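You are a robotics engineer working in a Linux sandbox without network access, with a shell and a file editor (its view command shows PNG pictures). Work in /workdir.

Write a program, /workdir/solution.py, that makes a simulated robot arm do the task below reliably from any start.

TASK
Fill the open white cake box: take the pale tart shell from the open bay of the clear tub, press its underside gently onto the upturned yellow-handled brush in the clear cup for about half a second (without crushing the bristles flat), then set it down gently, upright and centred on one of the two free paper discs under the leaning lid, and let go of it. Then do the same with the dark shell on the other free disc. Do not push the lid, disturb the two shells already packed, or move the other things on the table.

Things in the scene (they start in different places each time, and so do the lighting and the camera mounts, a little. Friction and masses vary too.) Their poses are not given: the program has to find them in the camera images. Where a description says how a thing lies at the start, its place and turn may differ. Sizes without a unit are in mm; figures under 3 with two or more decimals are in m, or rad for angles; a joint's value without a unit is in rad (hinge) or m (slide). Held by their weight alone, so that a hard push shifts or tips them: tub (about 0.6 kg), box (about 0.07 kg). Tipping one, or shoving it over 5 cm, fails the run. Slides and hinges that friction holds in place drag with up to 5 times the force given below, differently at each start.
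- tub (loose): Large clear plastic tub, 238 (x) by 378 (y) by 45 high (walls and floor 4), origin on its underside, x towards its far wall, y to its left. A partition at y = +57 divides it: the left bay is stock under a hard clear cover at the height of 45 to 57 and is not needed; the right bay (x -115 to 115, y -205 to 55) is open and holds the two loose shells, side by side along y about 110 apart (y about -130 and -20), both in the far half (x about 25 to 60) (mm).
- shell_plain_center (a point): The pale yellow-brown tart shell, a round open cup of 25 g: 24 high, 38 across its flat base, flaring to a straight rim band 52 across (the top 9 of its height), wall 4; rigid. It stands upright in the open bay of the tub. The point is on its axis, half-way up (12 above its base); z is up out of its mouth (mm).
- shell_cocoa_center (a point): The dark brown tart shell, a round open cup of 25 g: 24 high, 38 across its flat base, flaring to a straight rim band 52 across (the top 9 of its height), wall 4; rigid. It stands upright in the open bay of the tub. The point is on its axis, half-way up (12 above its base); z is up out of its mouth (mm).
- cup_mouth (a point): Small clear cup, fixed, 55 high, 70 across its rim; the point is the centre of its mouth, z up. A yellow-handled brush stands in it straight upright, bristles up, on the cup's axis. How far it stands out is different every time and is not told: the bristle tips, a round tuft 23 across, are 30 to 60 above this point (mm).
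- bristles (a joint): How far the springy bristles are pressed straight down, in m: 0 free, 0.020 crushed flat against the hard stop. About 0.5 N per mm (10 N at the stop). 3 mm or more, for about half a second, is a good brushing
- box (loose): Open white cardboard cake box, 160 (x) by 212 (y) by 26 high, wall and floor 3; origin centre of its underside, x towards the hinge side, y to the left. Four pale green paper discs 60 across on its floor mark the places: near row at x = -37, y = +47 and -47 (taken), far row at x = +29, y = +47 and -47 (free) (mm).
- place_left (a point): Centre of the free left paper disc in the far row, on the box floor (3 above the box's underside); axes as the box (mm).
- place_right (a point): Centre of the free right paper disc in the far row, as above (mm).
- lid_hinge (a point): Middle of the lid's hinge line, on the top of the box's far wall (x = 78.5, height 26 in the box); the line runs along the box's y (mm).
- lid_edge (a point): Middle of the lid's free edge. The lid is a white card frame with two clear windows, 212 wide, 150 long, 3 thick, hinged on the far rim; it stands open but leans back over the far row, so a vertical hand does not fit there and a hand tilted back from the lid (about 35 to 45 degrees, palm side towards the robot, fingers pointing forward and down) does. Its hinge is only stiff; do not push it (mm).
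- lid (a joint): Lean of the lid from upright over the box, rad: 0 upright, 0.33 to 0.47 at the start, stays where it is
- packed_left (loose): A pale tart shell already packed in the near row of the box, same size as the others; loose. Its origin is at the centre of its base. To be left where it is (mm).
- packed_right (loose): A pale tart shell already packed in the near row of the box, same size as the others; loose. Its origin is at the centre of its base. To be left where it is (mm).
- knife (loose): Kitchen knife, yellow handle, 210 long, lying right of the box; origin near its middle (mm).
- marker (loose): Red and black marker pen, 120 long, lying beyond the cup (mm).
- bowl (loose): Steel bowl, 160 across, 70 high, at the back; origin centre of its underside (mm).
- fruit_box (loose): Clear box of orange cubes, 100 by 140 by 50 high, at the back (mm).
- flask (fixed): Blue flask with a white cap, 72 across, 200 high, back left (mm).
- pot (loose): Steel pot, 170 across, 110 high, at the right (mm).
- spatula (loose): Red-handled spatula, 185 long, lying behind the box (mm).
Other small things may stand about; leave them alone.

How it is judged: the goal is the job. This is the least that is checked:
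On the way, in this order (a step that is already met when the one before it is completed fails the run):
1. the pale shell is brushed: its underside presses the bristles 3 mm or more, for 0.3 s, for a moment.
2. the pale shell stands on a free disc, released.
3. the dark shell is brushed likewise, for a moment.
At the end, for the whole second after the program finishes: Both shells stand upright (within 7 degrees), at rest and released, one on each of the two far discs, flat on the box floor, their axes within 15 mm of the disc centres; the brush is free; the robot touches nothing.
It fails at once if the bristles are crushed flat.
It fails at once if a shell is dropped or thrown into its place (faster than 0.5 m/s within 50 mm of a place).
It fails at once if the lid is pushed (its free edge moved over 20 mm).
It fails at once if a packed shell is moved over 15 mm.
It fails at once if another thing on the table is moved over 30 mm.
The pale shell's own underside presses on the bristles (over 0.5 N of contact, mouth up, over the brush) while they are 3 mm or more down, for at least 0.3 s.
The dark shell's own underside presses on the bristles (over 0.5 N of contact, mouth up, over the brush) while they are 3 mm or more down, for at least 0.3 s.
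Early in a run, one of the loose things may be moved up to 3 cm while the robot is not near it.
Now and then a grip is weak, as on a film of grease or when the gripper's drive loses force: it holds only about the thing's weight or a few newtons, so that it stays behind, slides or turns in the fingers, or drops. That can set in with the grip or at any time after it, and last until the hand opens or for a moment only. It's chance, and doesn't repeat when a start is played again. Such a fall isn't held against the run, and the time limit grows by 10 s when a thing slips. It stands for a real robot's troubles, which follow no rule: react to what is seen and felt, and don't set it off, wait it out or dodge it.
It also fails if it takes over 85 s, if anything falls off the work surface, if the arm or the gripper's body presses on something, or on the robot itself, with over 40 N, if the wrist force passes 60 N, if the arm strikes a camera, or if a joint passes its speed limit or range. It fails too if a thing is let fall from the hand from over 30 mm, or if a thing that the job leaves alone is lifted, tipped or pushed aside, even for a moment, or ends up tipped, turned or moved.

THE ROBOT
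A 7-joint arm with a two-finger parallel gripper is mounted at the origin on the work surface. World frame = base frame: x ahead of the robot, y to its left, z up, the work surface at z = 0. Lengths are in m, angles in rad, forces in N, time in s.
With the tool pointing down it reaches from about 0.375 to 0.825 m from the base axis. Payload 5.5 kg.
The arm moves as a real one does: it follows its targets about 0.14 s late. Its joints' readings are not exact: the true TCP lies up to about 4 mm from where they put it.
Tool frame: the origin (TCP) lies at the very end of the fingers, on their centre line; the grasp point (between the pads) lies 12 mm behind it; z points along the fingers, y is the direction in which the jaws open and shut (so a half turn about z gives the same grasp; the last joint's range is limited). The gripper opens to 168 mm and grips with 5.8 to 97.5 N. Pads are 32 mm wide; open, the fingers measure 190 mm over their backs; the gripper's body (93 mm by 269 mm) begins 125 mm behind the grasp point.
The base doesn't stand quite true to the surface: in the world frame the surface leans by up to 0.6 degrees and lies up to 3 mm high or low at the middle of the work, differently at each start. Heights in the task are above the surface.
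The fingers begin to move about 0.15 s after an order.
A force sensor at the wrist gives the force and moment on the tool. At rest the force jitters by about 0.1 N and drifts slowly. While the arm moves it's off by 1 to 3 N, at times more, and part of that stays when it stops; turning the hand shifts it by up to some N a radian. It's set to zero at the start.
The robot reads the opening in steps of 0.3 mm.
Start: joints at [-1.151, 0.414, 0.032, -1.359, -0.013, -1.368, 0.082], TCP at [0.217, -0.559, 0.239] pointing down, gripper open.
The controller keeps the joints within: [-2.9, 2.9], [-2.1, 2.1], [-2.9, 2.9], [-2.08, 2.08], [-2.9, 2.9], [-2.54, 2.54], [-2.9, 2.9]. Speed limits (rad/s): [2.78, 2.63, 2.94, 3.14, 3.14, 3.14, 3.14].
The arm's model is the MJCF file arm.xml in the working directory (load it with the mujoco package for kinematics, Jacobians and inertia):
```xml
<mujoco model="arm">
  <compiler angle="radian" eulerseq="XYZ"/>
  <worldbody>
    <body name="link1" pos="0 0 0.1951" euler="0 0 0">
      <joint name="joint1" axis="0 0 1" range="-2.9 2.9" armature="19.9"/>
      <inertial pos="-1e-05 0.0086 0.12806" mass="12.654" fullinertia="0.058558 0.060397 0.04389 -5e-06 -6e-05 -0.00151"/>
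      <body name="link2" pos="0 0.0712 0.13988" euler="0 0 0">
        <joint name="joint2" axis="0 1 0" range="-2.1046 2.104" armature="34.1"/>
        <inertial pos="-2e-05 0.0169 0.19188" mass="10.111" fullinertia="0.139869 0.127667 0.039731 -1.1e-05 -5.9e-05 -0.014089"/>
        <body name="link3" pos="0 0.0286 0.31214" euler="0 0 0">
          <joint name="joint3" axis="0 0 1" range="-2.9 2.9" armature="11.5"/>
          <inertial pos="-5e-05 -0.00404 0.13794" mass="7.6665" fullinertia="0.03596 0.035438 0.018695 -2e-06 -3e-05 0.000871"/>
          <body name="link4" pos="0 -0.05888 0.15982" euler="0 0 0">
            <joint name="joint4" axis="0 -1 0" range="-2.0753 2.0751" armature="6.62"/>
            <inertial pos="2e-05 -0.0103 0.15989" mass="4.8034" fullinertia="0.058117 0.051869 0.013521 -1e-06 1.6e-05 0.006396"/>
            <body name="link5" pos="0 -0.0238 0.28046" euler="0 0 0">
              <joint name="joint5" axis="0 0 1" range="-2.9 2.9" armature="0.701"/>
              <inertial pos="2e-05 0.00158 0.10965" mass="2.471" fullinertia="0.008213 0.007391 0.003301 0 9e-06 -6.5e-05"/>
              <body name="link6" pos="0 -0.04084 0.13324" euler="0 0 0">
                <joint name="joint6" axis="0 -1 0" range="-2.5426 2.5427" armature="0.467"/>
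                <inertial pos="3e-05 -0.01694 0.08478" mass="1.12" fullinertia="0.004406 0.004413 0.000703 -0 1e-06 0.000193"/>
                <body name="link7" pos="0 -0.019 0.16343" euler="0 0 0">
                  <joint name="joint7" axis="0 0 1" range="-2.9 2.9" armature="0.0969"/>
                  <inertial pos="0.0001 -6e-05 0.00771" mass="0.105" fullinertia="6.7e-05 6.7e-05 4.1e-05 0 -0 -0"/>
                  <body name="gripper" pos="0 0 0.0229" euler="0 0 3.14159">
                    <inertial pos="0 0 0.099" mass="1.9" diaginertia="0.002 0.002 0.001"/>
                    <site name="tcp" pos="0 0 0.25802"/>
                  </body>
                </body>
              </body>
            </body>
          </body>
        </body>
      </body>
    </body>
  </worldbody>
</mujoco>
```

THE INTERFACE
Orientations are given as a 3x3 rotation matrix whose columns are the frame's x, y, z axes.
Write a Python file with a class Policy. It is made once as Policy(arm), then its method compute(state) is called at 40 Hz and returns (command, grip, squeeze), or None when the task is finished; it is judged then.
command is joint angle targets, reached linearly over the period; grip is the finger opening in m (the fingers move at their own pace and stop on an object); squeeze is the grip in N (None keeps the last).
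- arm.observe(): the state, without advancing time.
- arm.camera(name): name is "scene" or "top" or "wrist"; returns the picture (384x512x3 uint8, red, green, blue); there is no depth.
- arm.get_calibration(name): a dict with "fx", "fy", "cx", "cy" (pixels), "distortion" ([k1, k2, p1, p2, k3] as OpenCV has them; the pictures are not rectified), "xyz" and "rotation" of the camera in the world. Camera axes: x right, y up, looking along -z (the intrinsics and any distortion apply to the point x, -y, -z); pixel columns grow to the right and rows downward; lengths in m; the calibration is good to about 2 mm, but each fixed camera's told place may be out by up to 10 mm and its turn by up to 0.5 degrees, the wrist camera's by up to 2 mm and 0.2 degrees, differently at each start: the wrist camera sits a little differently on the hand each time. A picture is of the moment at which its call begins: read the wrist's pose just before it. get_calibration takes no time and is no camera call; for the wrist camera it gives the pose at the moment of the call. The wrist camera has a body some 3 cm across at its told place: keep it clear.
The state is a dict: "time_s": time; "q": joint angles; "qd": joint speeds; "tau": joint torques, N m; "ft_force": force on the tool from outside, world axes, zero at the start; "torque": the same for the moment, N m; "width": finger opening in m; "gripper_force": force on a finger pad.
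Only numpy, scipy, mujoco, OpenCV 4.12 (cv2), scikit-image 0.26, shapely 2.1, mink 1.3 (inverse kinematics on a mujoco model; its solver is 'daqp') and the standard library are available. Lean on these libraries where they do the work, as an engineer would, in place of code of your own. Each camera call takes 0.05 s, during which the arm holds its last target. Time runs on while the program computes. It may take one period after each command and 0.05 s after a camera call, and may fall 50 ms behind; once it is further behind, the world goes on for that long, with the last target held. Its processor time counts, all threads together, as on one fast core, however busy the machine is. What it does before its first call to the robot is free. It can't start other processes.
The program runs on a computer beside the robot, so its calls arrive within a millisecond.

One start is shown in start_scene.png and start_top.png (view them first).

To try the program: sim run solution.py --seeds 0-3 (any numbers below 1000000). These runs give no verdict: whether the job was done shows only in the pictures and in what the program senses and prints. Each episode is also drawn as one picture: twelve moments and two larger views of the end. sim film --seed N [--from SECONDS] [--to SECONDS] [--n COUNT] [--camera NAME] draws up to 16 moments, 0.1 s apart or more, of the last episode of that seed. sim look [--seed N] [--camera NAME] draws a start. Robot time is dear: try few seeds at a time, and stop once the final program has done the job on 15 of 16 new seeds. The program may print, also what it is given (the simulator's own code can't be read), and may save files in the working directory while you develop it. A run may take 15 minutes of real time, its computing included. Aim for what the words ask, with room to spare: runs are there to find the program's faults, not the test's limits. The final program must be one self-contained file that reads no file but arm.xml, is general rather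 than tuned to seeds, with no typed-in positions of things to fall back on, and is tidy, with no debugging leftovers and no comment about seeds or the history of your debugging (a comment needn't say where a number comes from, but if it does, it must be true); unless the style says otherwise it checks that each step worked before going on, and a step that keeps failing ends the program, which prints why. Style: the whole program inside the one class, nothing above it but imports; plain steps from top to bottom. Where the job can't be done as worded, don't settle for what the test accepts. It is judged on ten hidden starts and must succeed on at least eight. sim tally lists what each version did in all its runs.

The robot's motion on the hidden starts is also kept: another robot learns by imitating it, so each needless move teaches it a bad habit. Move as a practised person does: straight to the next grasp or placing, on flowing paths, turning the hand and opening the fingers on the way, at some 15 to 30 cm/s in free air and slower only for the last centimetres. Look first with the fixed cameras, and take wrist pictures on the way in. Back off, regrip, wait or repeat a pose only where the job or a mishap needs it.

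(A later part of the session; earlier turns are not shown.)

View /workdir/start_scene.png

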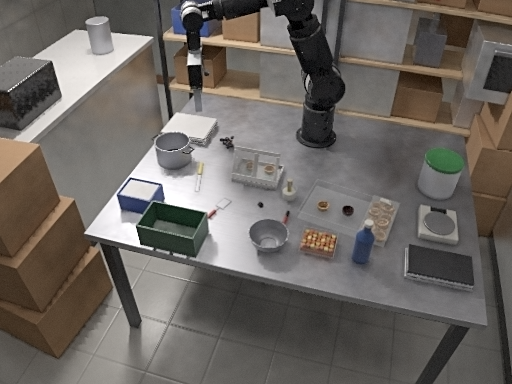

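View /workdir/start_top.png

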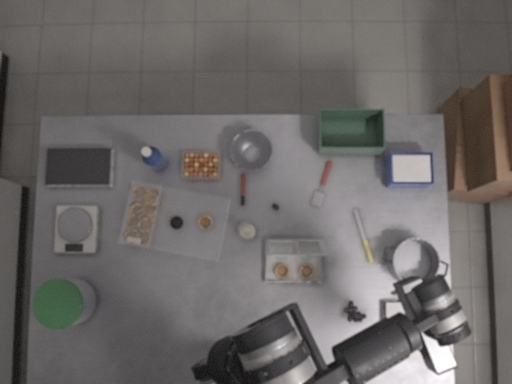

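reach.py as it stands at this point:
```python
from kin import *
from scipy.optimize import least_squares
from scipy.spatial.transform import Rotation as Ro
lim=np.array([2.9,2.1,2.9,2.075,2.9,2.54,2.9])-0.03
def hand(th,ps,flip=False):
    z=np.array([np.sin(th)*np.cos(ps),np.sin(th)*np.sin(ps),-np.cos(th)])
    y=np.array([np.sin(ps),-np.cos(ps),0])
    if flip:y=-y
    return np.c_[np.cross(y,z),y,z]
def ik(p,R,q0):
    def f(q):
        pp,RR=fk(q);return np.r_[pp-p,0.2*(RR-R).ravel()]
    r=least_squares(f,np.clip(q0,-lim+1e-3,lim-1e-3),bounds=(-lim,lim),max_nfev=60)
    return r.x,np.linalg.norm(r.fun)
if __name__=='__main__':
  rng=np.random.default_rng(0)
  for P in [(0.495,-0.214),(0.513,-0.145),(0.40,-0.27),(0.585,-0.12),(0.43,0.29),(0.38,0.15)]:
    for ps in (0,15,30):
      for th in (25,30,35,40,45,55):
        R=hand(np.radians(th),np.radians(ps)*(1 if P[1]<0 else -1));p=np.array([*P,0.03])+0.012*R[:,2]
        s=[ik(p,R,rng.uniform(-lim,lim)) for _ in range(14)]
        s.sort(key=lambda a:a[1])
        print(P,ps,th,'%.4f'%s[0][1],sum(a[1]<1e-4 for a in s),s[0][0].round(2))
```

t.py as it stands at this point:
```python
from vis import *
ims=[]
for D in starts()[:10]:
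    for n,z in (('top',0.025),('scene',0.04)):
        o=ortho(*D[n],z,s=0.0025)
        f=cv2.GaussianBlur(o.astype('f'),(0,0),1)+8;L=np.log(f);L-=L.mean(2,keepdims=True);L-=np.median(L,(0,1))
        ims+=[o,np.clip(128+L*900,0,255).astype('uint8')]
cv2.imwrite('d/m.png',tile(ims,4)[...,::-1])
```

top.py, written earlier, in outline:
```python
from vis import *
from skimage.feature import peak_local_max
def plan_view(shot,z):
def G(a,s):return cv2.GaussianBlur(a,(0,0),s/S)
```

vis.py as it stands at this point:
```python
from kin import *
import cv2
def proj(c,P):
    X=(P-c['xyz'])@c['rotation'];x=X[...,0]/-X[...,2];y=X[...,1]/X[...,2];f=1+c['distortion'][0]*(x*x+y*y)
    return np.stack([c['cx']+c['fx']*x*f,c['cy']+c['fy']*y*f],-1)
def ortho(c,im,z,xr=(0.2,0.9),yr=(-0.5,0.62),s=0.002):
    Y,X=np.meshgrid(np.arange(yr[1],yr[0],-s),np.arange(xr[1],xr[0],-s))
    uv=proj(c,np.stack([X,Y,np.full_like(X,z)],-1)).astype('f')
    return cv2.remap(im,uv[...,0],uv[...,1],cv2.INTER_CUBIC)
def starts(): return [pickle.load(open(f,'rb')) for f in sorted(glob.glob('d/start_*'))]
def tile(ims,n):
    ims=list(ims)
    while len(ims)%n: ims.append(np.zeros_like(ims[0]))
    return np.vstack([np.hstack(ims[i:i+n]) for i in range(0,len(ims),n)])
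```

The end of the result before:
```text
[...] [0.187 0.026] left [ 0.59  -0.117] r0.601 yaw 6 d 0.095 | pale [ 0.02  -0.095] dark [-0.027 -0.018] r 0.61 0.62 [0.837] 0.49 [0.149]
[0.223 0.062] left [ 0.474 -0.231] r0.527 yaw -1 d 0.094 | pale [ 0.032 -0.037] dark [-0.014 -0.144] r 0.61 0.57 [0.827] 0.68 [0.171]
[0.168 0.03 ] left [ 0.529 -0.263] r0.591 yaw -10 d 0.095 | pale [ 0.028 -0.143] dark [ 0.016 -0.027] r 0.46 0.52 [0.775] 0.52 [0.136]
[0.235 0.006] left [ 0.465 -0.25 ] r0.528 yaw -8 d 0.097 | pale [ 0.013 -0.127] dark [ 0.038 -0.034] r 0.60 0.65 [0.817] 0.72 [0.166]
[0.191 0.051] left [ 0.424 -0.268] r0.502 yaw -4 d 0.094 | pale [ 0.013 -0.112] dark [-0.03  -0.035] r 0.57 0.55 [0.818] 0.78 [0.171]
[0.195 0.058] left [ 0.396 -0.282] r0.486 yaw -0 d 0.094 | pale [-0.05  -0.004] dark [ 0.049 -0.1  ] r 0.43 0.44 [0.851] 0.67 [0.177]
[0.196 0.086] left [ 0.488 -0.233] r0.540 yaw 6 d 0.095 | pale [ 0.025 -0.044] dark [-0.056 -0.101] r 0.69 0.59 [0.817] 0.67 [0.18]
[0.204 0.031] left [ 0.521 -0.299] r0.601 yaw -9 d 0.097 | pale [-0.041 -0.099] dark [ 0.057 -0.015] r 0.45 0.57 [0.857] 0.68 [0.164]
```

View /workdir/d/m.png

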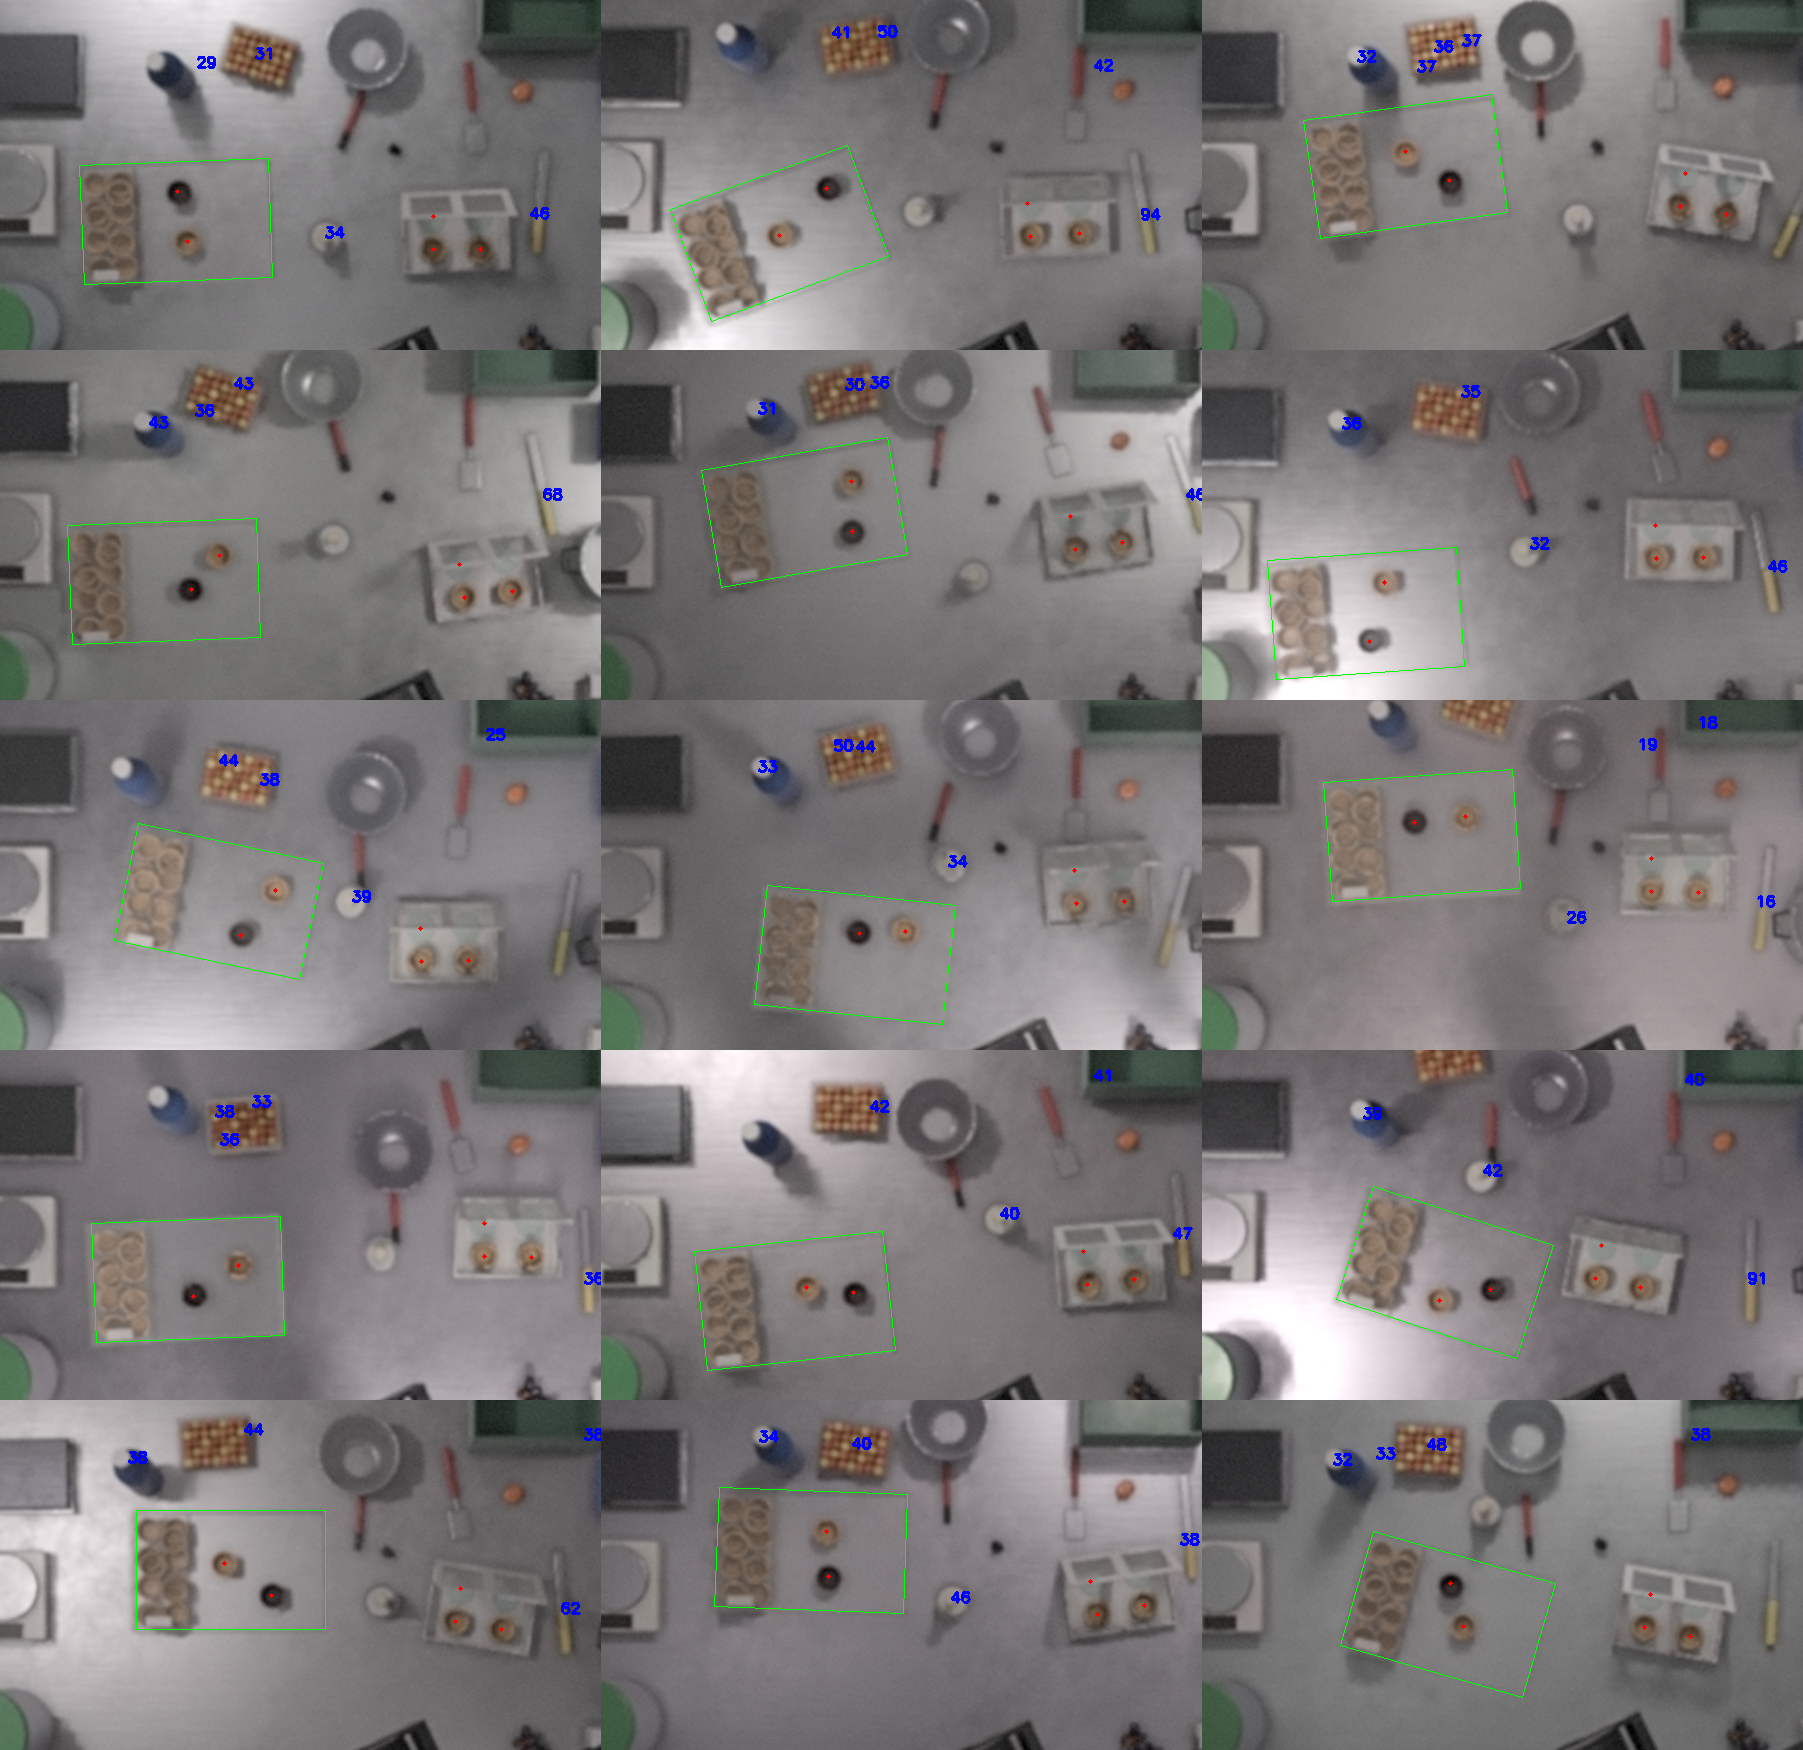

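```bash
cd /workdir; cat > t.py <<'E'
from reach import *
def ik6(p,R,q3,q0):
    def f(x):
        pp,RR=fk(np.insert(x,2,q3));return np.r_[pp-p,0.2*(RR-R).ravel()]
    r=least_squares(f,np.delete(q0,2),method='lm');return np.insert(r.x,2,q3),np.linalg.norm(r.fun)
for P in [(0.444,-0.191,1),(0.509,-0.149,-11),(0.396,-0.282,0),(0.44,-0.19,-11),(0.53,-0.233,2)]:
  for dl in (0,6):
    for th in (20,23,26,29):
        t=np.radians(th);R=hand(t,np.radians(P[2]+dl));p=np.array([*P[:2],0.0225])-0.004*R[:,0]+0.005*R[:,2]
        q=np.array([-0.3,0.5,0,-2,0.7,-0.6,-1.4]);o=[]
        for q3 in (-0.3,-0.6,-0.8,-1.0,-1.2,-1.4):
            q,e=ik6(p,R,q3,q);o.append(q[3])
            if q3==-1.0:qq=q
        print(P,dl,th,np.round(o,3),qq.round(2))
E
python t.py
```

```text
(0.444, -0.191, 1) 0 20 [-2.155 -2.079 -2.039 -2.011 -1.993 -1.988] [ 0.2   0.77 -1.   -2.01  1.34 -0.83 -1.63]
(0.444, -0.191, 1) 0 23 [-2.185 -2.115 -2.08  -2.054 -2.039 -2.035] [ 0.16  0.76 -1.   -2.05  1.44 -0.84 -1.76]
(0.444, -0.191, 1) 0 26 [-2.214 -2.152 -2.119 -2.096 -2.083 -2.08 ] [ 0.12  0.76 -1.   -2.1   1.53 -0.87 -1.89]
(0.444, -0.191, 1) 0 29 [-2.247 -2.19  -2.16  -2.138 -2.126 -2.125] [ 0.07  0.77 -1.   -2.14  1.63 -0.92 -2.03]
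(0.444, -0.191, 1) 6 20 [-2.128 -2.054 -2.015 -1.987 -1.969 -1.964] [ 0.15  0.79 -1.   -1.99  1.33 -0.89 -1.75]
(0.444, -0.191, 1) 6 23 [-2.155 -2.087 -2.052 -2.025 -2.01  -2.006] [ 0.11  0.78 -1.   -2.03  1.42 -0.91 -1.87]
(0.444, -0.191, 1) 6 26 [-2.183 -2.12  -2.087 -2.063 -2.049 -2.046] [ 0.06  0.79 -1.   -2.06  1.5  -0.95 -1.99]
(0.444, -0.191, 1) 6 29 [-2.211 -2.152 -2.122 -2.1   -2.087 -2.085] [ 0.01  0.8  -1.   -2.1   1.59 -1.   -2.12]
(0.509, -0.149, -11) 0 20 [-2.12  -2.023 -1.976 -1.944 -1.925 -1.919] [ 0.44  0.82 -1.   -1.94  1.3  -0.71 -1.13]
(0.509, -0.149, -11) 0 23 [-2.157 -2.065 -2.024 -1.995 -1.979 -1.975] [ 0.43  0.8  -1.   -2.    1.41 -0.68 -1.25]
(0.509, -0.149, -11) 0 26 [-2.184 -2.106 -2.071 -2.047 -2.034 -2.032] [ 0.42  0.79 -1.   -2.05  1.54 -0.66 -1.4 ]
(0.509, -0.149, -11) 0 29 [-2.209 -2.151 -2.121 -2.1   -2.089 -2.088] [ 0.41  0.79 -1.   -2.1   1.69 -0.66 -1.56]
(0.509, -0.149, -11) 6 20 [-2.097 -2.009 -1.965 -1.935 -1.917 -1.911] [ 0.39  0.82 -1.   -1.93  1.32 -0.76 -1.28]
(0.509, -0.149, -11) 6 23 [-2.132 -2.051 -2.012 -1.985 -1.97  -1.966] [ 0.38  0.81 -1.   -1.99  1.43 -0.74 -1.4 ]
(0.509, -0.149, -11) 6 26 [-2.162 -2.093 -2.059 -2.036 -2.023 -2.02 ] [ 0.36  0.8  -1.   -2.04  1.55 -0.74 -1.55]
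(0.509, -0.149, -11) 6 29 [-2.195 -2.138 -2.108 -2.087 -2.076 -2.074] [ 0.34  0.79 -1.   -2.09  1.68 -0.75 -1.7 ]
(0.396, -0.282, 0) 0 20 [-2.096 -2.023 -1.985 -1.956 -1.939 -1.933] [-0.1   0.81 -1.   -1.96  1.33 -0.95 -1.84]
(0.396, -0.282, 0) 0 23 [-2.121 -2.053 -2.017 -1.991 -1.975 -1.971] [-0.14  0.81 -1.   -1.99  1.4  -0.97 -1.95]
(0.396, -0.282, 0) 0 26 [-2.145 -2.082 -2.049 -2.024 -2.01  -2.007] [-0.19  0.82 -1.   -2.02  1.48 -1.01 -2.07]
(0.396, -0.282, 0) 0 29 [-2.17  -2.11  -2.079 -2.056 -2.043 -2.04 ] [-0.24  0.83 -1.   -2.06  1.55 -1.06 -2.18]
(0.396, -0.282, 0) 6 20 [-2.064 -1.992 -1.954 -1.925 -1.908 -1.902] [-0.14  0.83 -1.   -1.93  1.31 -1.01 -1.94]
(0.396, -0.282, 0) 6 23 [-2.085 -2.018 -1.982 -1.955 -1.939 -1.934] [-0.18  0.83 -1.   -1.96  1.38 -1.04 -2.05]
(0.396, -0.282, 0) 6 26 [-2.106 -2.042 -2.008 -1.983 -1.968 -1.964] [-0.23  0.84 -1.   -1.98  1.45 -1.08 -2.15]
(0.396, -0.282, 0) 6 29 [-2.125 -2.064 -2.032 -2.008 -1.995 -1.992] [-0.29  0.86 -1.   -2.01  1.51 -1.13 -2.25]
(0.44, -0.19, -11) 0 20 [-2.214 -2.128 -2.085 -2.054 -2.037 -2.032] [ 0.3   0.74 -1.   -2.05  1.33 -0.71 -1.37]
(0.44, -0.19, -11) 0 23 [-2.244 -2.167 -2.129 -2.103 -2.088 -2.085] [ 0.27  0.73 -1.   -2.1   1.45 -0.7  -1.51]
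(0.44, -0.19, -11) 0 26 [-2.272 -2.207 -2.175 -2.153 -2.14  -2.138] [ 0.24  0.72 -1.   -2.15  1.58 -0.71 -1.67]
(0.44, -0.19, -11) 0 29 [-2.308 -2.253 -2.224 -2.203 -2.192 -2.191] [ 0.2   0.72 -1.   -2.2   1.71 -0.74 -1.84]
(0.44, -0.19, -11) 6 20 [-2.19  -2.11  -2.069 -2.039 -2.022 -2.017] [ 0.24  0.75 -1.   -2.04  1.34 -0.77 -1.51]
(0.44, -0.19, -11) 6 23 [-2.22  -2.148 -2.112 -2.086 -2.071 -2.068] [ 0.21  0.74 -1.   -2.09  1.45 -0.77 -1.65]
(0.44, -0.19, -11) 6 26 [-2.25  -2.187 -2.155 -2.132 -2.119 -2.117] [ 0.18  0.74 -1.   -2.13  1.56 -0.79 -1.79]
(0.44, -0.19, -11) 6 29 [-2.285 -2.229 -2.2   -2.179 -2.167 -2.166] [ 0.13  0.74 -1.   -2.18  1.67 -0.83 -1.94]
(0.53, -0.233, 2) 0 20 [-1.919 -1.841 -1.801 -1.772 -1.755 -1.749] [ 0.13  0.91 -1.   -1.77  1.33 -0.94 -1.52]
(0.53, -0.233, 2) 0 23 [-1.954 -1.882 -1.845 -1.818 -1.803 -1.798] [ 0.11  0.9  -1.   -1.82  1.42 -0.94 -1.63]
(0.53, -0.233, 2) 0 26 [-1.988 -1.921 -1.887 -1.863 -1.849 -1.846] [ 0.08  0.9  -1.   -1.86  1.51 -0.95 -1.74]
(0.53, -0.233, 2) 0 29 [-2.021 -1.96  -1.928 -1.906 -1.894 -1.892] [ 0.05  0.9  -1.   -1.91  1.6  -0.97 -1.85]
(0.53, -0.233, 2) 6 20 [-1.891 -1.815 -1.776 -1.747 -1.729 -1.724] [ 0.09  0.93 -1.   -1.75  1.33 -0.99 -1.63]
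(0.53, -0.233, 2) 6 23 [-1.923 -1.852 -1.815 -1.788 -1.773 -1.768] [ 0.06  0.92 -1.   -1.79  1.41 -1.   -1.74]
(0.53, -0.233, 2) 6 26 [-1.954 -1.887 -1.853 -1.829 -1.815 -1.811] [ 0.03  0.92 -1.   -1.83  1.49 -1.02 -1.84]
(0.53, -0.233, 2) 6 29 [-1.984 -1.922 -1.89  -1.867 -1.854 -1.852] [-0.    0.92 -1.   -1.87  1.57 -1.05 -1.94]
```

```bash
cd /workdir; cat > t.py <<'E'
from reach import *
def ik6(p,R,q3,q0):
    def f(x):
        pp,RR=fk(np.insert(x,2,q3));return np.r_[pp-p,0.2*(RR-R).ravel()]
    r=least_squares(f,np.delete(q0,2),method='lm');return np.insert(r.x,2,q3),np.linalg.norm(r.fun)
for z in (0.02,0.15):
 for r in (0.42,0.5,0.6,0.72):
  for th in (22,30):
   q=np.array([0.5,0.9,-1.2,-2,1.4,-1.2,-2.]);o=[]
   for rel in (110,90,70,50,30,15,0,-15,-30):
        R=hand(np.radians(th),np.radians(rel));p=np.array([r,0,z])
        q,e=ik6(p,R,-1.2,q);dd=np.linalg.norm(p-.44435*R[:,2]-[0,0,.335])
        o.append('%3d %.3f %.2f %.1f %.1f%s|'%(rel,dd,q[3],q[5],q[6],'!' if e>1e-4 else ''))
   print(z,r,th,*o)
E
python t.py
cat > ex2.py <<'E'
import pickle, numpy as np, os, sys, cv2
sys.path.insert(0,'/workdir')
from reach import *
import top
def ik6(p,R,q3,q0):
    def f(x):
        pp,RR=fk(np.insert(x,2,q3));return np.r_[pp-p,0.2*(RR-R).ravel()]
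    r=least_squares(f,np.delete(q0,2),method='lm');return np.insert(r.x,2,q3)
class Policy:
    def __init__(s, arm):
        s.arm=arm; s.g=s.run(); s.out=[]
    def go(s,P,ps,T,w,shots):
        R=hand(np.radians(26),ps);q=ik6(np.array(P),R,-1.2,np.array([np.arctan2(P[1],P[0])+.5,0.9,-1.2,-1.9,1.4,-1.2,-2.]))
        q[3]=max(q[3],-2.04);print(q)
        q0=s.q.copy();n=int(T*40)
        for i in range(1,n+8):
            u=min(1,i/n);s.q=q0+(q-q0)*(3*u**2-2*u**3);yield s.q,w,20
            if i in [int(n*k) for k in shots] or i==n+7:
                s.out.append((s.arm.observe(),s.arm.get_calibration('wrist'),s.arm.camera('wrist')))
    def run(s):
        s.q=s.st['q'].copy()
        D={n:(s.arm.get_calibration(n), s.arm.camera(n)) for n in ['top','scene']}
        r=top.detect(D);az=lambda p:np.arctan2(p[1],p[0])
        L=r['left'];cup=min((c[0] for c in r['cups']),key=lambda c:np.linalg.norm(c-[.55,0]))
        if np.linalg.norm(cup-[.55,0])>.2:cup=np.array([.49,.01])
        yield from s.go([L[0]-.06,L[1],.22],r['byaw']+.2,2.2,.075,[.8])
        yield from s.go([cup[0]-.02,cup[1]-.03,.2],.6,1.4,.075,[.6])
        for k in('pale','dark'):
            p=r[k];ps=az(p)+.9
            yield from s.go([p[0]-.05*np.cos(ps),p[1]-.05*np.sin(ps),.16],ps,1.4,.075,[.6])
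            yield from s.go([p[0]-.03*np.cos(ps),p[1]-.03*np.sin(ps),.085],ps,.7,.075,[])
        pickle.dump((r,s.out),open('d/ex2_%d.pkl'%(abs(hash(tuple(L)))%1000),'wb'))
    def compute(s, st):
        s.st=st;return next(s.g,None)
E
sim run ex2.py --seeds 0-1; python -c "
from vis import *
ims=[o[2] for f in sorted(glob.glob('d/ex2_*')) for o in pickle.load(open(f,'rb'))[1]]
cv2.imwrite('d/m.png',tile([i[:280] for i in ims],4)[...,::-1])"
```

View /workdir/d/m.png

```text
0.02 0.42 22 110 0.511 -1.62 -1.6 -3.0|  90 0.462 -1.75 -1.5 -2.8|  70 0.407 -1.89 -1.4 -2.6|  50 0.352 -2.02 -1.3 -2.3|  30 0.304 -2.14 -1.1 -2.0|  15 0.280 -2.19 -0.9 -1.7|   0 0.271 -2.22 -0.7 -1.3| -15 0.280 -2.20 -0.6 -0.8| -30 0.304 -2.15 -0.6 -0.2|
0.02 0.42 30 110 0.543 -1.53 -1.8 -3.1|  90 0.480 -1.70 -1.7 -2.9|  70 0.408 -1.88 -1.6 -2.8|  50 0.333 -2.07 -1.5 -2.6|  30 0.263 -2.23 -1.3 -2.3|  15 0.224 -2.33 -1.0 -2.1|   0 0.210 -2.37 -0.8 -1.7| -15 0.224 -2.33 -0.5 -1.1| -30 0.263 -2.24 -0.5 -0.3|
0.02 0.5 22 110 0.587 -1.40 -1.7 -2.9|  90 0.536 -1.55 -1.6 -2.7|  70 0.480 -1.70 -1.5 -2.4|  50 0.424 -1.84 -1.3 -2.2|  30 0.378 -1.95 -1.1 -1.9|  15 0.355 -2.01 -1.0 -1.6|   0 0.347 -2.03 -0.8 -1.2| -15 0.355 -2.01 -0.7 -0.7| -30 0.378 -1.97 -0.7 -0.2|
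0.02 0.5 30 110 0.617 -1.31 -1.8 -2.9|  90 0.552 -1.50 -1.7 -2.8|  70 0.478 -1.70 -1.6 -2.6|  50 0.402 -1.89 -1.5 -2.4|  30 0.334 -2.06 -1.3 -2.1|  15 0.299 -2.15 -1.0 -1.9|   0 0.286 -2.18 -0.8 -1.5| -15 0.299 -2.15 -0.6 -1.0| -30 0.334 -2.07 -0.5 -0.3|
0.02 0.6 22 110 0.682 -1.10 -1.7 -2.7|  90 0.630 -1.26 -1.6 -2.5|  70 0.573 -1.43 -1.5 -2.3|  50 0.518 -1.59 -1.4 -2.0|  30 0.473 -1.71 -1.2 -1.7|  15 0.452 -1.77 -1.0 -1.4|   0 0.444 -1.79 -0.9 -1.0| -15 0.452 -1.77 -0.8 -0.6| -30 0.473 -1.72 -0.8 -0.2|
0.02 0.6 30 110 0.711 -0.99 -1.9 -2.7|  90 0.644 -1.22 -1.8 -2.6|  70 0.568 -1.45 -1.6 -2.4|  50 0.493 -1.66 -1.5 -2.2|  30 0.428 -1.83 -1.3 -1.9|  15 0.396 -1.91 -1.1 -1.6|   0 0.384 -1.94 -0.9 -1.3| -15 0.396 -1.91 -0.7 -0.8| -30 0.428 -1.83 -0.6 -0.2|
0.02 0.72 22 110 0.798 -0.63 -1.8 -2.4|  90 0.745 -0.86 -1.7 -2.2|  70 0.688 -1.07 -1.5 -2.0|  50 0.634 -1.25 -1.4 -1.8|  30 0.590 -1.38 -1.2 -1.5|  15 0.569 -1.44 -1.1 -1.2|   0 0.562 -1.47 -1.0 -0.8| -15 0.569 -1.45 -0.9 -0.4| -30 0.590 -1.40 -0.9 -0.0|
0.02 0.72 30 110 0.826 -0.48 -1.9 -2.4|  90 0.757 -0.81 -1.8 -2.3|  70 0.681 -1.09 -1.6 -2.1|  50 0.606 -1.33 -1.5 -1.9|  30 0.544 -1.52 -1.3 -1.7|  15 0.513 -1.60 -1.1 -1.4|   0 0.503 -1.63 -0.9 -1.1| -15 0.513 -1.60 -0.8 -0.6| -30 0.544 -1.53 -0.7 -0.1|
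0.15 0.42 22 110 0.551 -1.53 -1.7 -2.8|  90 0.506 -1.65 -1.6 -2.6|  70 0.456 -1.78 -1.4 -2.3|  50 0.407 -1.91 -1.2 -1.9|  30 0.367 -2.04 -0.8 -1.3|  15 0.347 -2.17 -0.6 -0.3|   0 0.340 -2.23 -0.6 0.5!| -15 0.347 -2.24 -0.6 1.0| -30 0.367 -2.14 -0.6 0.9|
0.15 0.42 30 110 0.574 -1.45 -1.8 -2.9|  90 0.515 -1.62 -1.7 -2.7|  70 0.449 -1.79 -1.6 -2.5|  50 0.382 -1.96 -1.3 -2.1|  30 0.323 -2.13 -0.8 -1.5|  15 0.292 -2.23 -0.4 -0.7!|   0 0.281 -2.39 -0.4 0.9!| -15 0.292 -2.41 -0.6 1.6!| -30 0.323 -2.31 -0.5 1.5|
0.15 0.5 22 110 0.621 -1.31 -1.8 -2.7|  90 0.574 -1.45 -1.6 -2.5|  70 0.522 -1.60 -1.5 -2.2|  50 0.471 -1.73 -1.3 -1.9|  30 0.430 -1.85 -1.0 -1.4|  15 0.410 -1.91 -0.9 -1.0|   0 0.403 -1.94 -0.7 -0.6| -15 0.410 -1.94 -0.7 -0.1| -30 0.430 -1.90 -0.7 0.3|
0.15 0.5 30 110 0.644 -1.23 -1.9 -2.8|  90 0.582 -1.42 -1.8 -2.6|  70 0.513 -1.61 -1.6 -2.4|  50 0.443 -1.80 -1.4 -2.1|  30 0.383 -1.95 -1.0 -1.7|  15 0.353 -2.04 -0.7 -1.2|   0 0.342 -2.09 -0.5 -0.6| -15 0.353 -2.10 -0.4 0.1| -30 0.383 -2.04 -0.5 0.5|
0.15 0.6 22 110 0.712 -1.00 -1.8 -2.6|  90 0.663 -1.17 -1.7 -2.3|  70 0.609 -1.34 -1.6 -2.1|  50 0.558 -1.49 -1.4 -1.8|  30 0.516 -1.61 -1.2 -1.4|  15 0.496 -1.67 -1.0 -1.1|   0 0.489 -1.69 -0.9 -0.7| -15 0.496 -1.69 -0.8 -0.3| -30 0.516 -1.64 -0.9 0.1|
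0.15 0.6 30 110 0.735 -0.91 -2.0 -2.6|  90 0.670 -1.14 -1.9 -2.4|  70 0.598 -1.36 -1.7 -2.2|  50 0.527 -1.57 -1.5 -2.0|  30 0.467 -1.73 -1.2 -1.6|  15 0.438 -1.81 -0.9 -1.3|   0 0.427 -1.84 -0.7 -0.9| -15 0.438 -1.83 -0.6 -0.3| -30 0.467 -1.78 -0.6 0.2|
0.15 0.72 22 110 0.824 -0.50 -1.9 -2.3|  90 0.773 -0.75 -1.8 -2.1|  70 0.718 -0.97 -1.7 -1.9|  50 0.666 -1.15 -1.5 -1.6|  30 0.625 -1.29 -1.3 -1.3|  15 0.605 -1.35 -1.2 -1.0|   0 0.598 -1.38 -1.1 -0.6| -15 0.605 -1.36 -1.0 -0.3| -30 0.625 -1.32 -1.0 0.1|
0.15 0.72 30 110 0.847 -0.36 -2.0 -2.3|  90 0.780 -0.71 -1.9 -2.2|  70 0.706 -1.01 -1.7 -2.0|  50 0.634 -1.25 -1.5 -1.8|  30 0.575 -1.43 -1.3 -1.5|  15 0.546 -1.51 -1.1 -1.2|   0 0.536 -1.55 -0.9 -0.8| -15 0.546 -1.53 -0.8 -0.3| -30 0.575 -1.47 -0.8 0.1|
seed 0: ran (10.89 s, 0.14 s of it while the program computed)
  peaks (forces smoothed over 0.04 s; joint_speed as a share of its limit): {'wrist_N': 2.28, 'joint_speed': 0.35}
  printed:
    [ 0.2572  0.4501 -1.2    -1.7992  0.9373 -1.142  -1.5299]
    [ 0.6978  0.4328 -1.2    -1.8683  0.9433 -1.057  -1.4913]
    [ 0.9659  0.7556 -1.2    -1.7284  1.1828 -1.3943 -2.0573]
    [ 0.9604  0.9378 -1.2    -1.7873  1.3718 -1.3905 -2.1925]
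    [ 0.7088  0.8243 -1.2    -1.6393  1.2329 -1.4324 -2.0183]
    [ 0.714   0.9883 -1.2    -1.6947  1.4033 -1.416  -2.1297]
seed 1: ran (10.91 s, 0.16 s of it while the program computed)
  peaks (forces smoothed over 0.04 s; joint_speed as a share of its limit): {'wrist_N': 2.06, 'joint_speed': 0.34}
  printed:
    [ 0.2403  0.6849 -1.2    -1.5985  1.124  -1.2611 -1.515 ]
    [ 0.6978  0.4328 -1.2    -1.8683  0.9433 -1.057  -1.4913]
    [ 0.784   0.7463 -1.2    -1.7394  1.176  -1.389  -2.0617]
    [ 0.7769  0.9311 -1.2    -1.7988  1.3676 -1.3869 -2.2004]
    [ 0.9496  0.5815 -1.2    -1.9     1.0536 -1.2942 -2.1004]
    [ 0.9034  0.8185 -1.2    -1.9671  1.2942 -1.3238 -2.3155]
seed 0 drawn, picture: /workdir/pics/film_32_0.png
seed 1 drawn, picture: /workdir/pics/film_32_1.png
2 run
```

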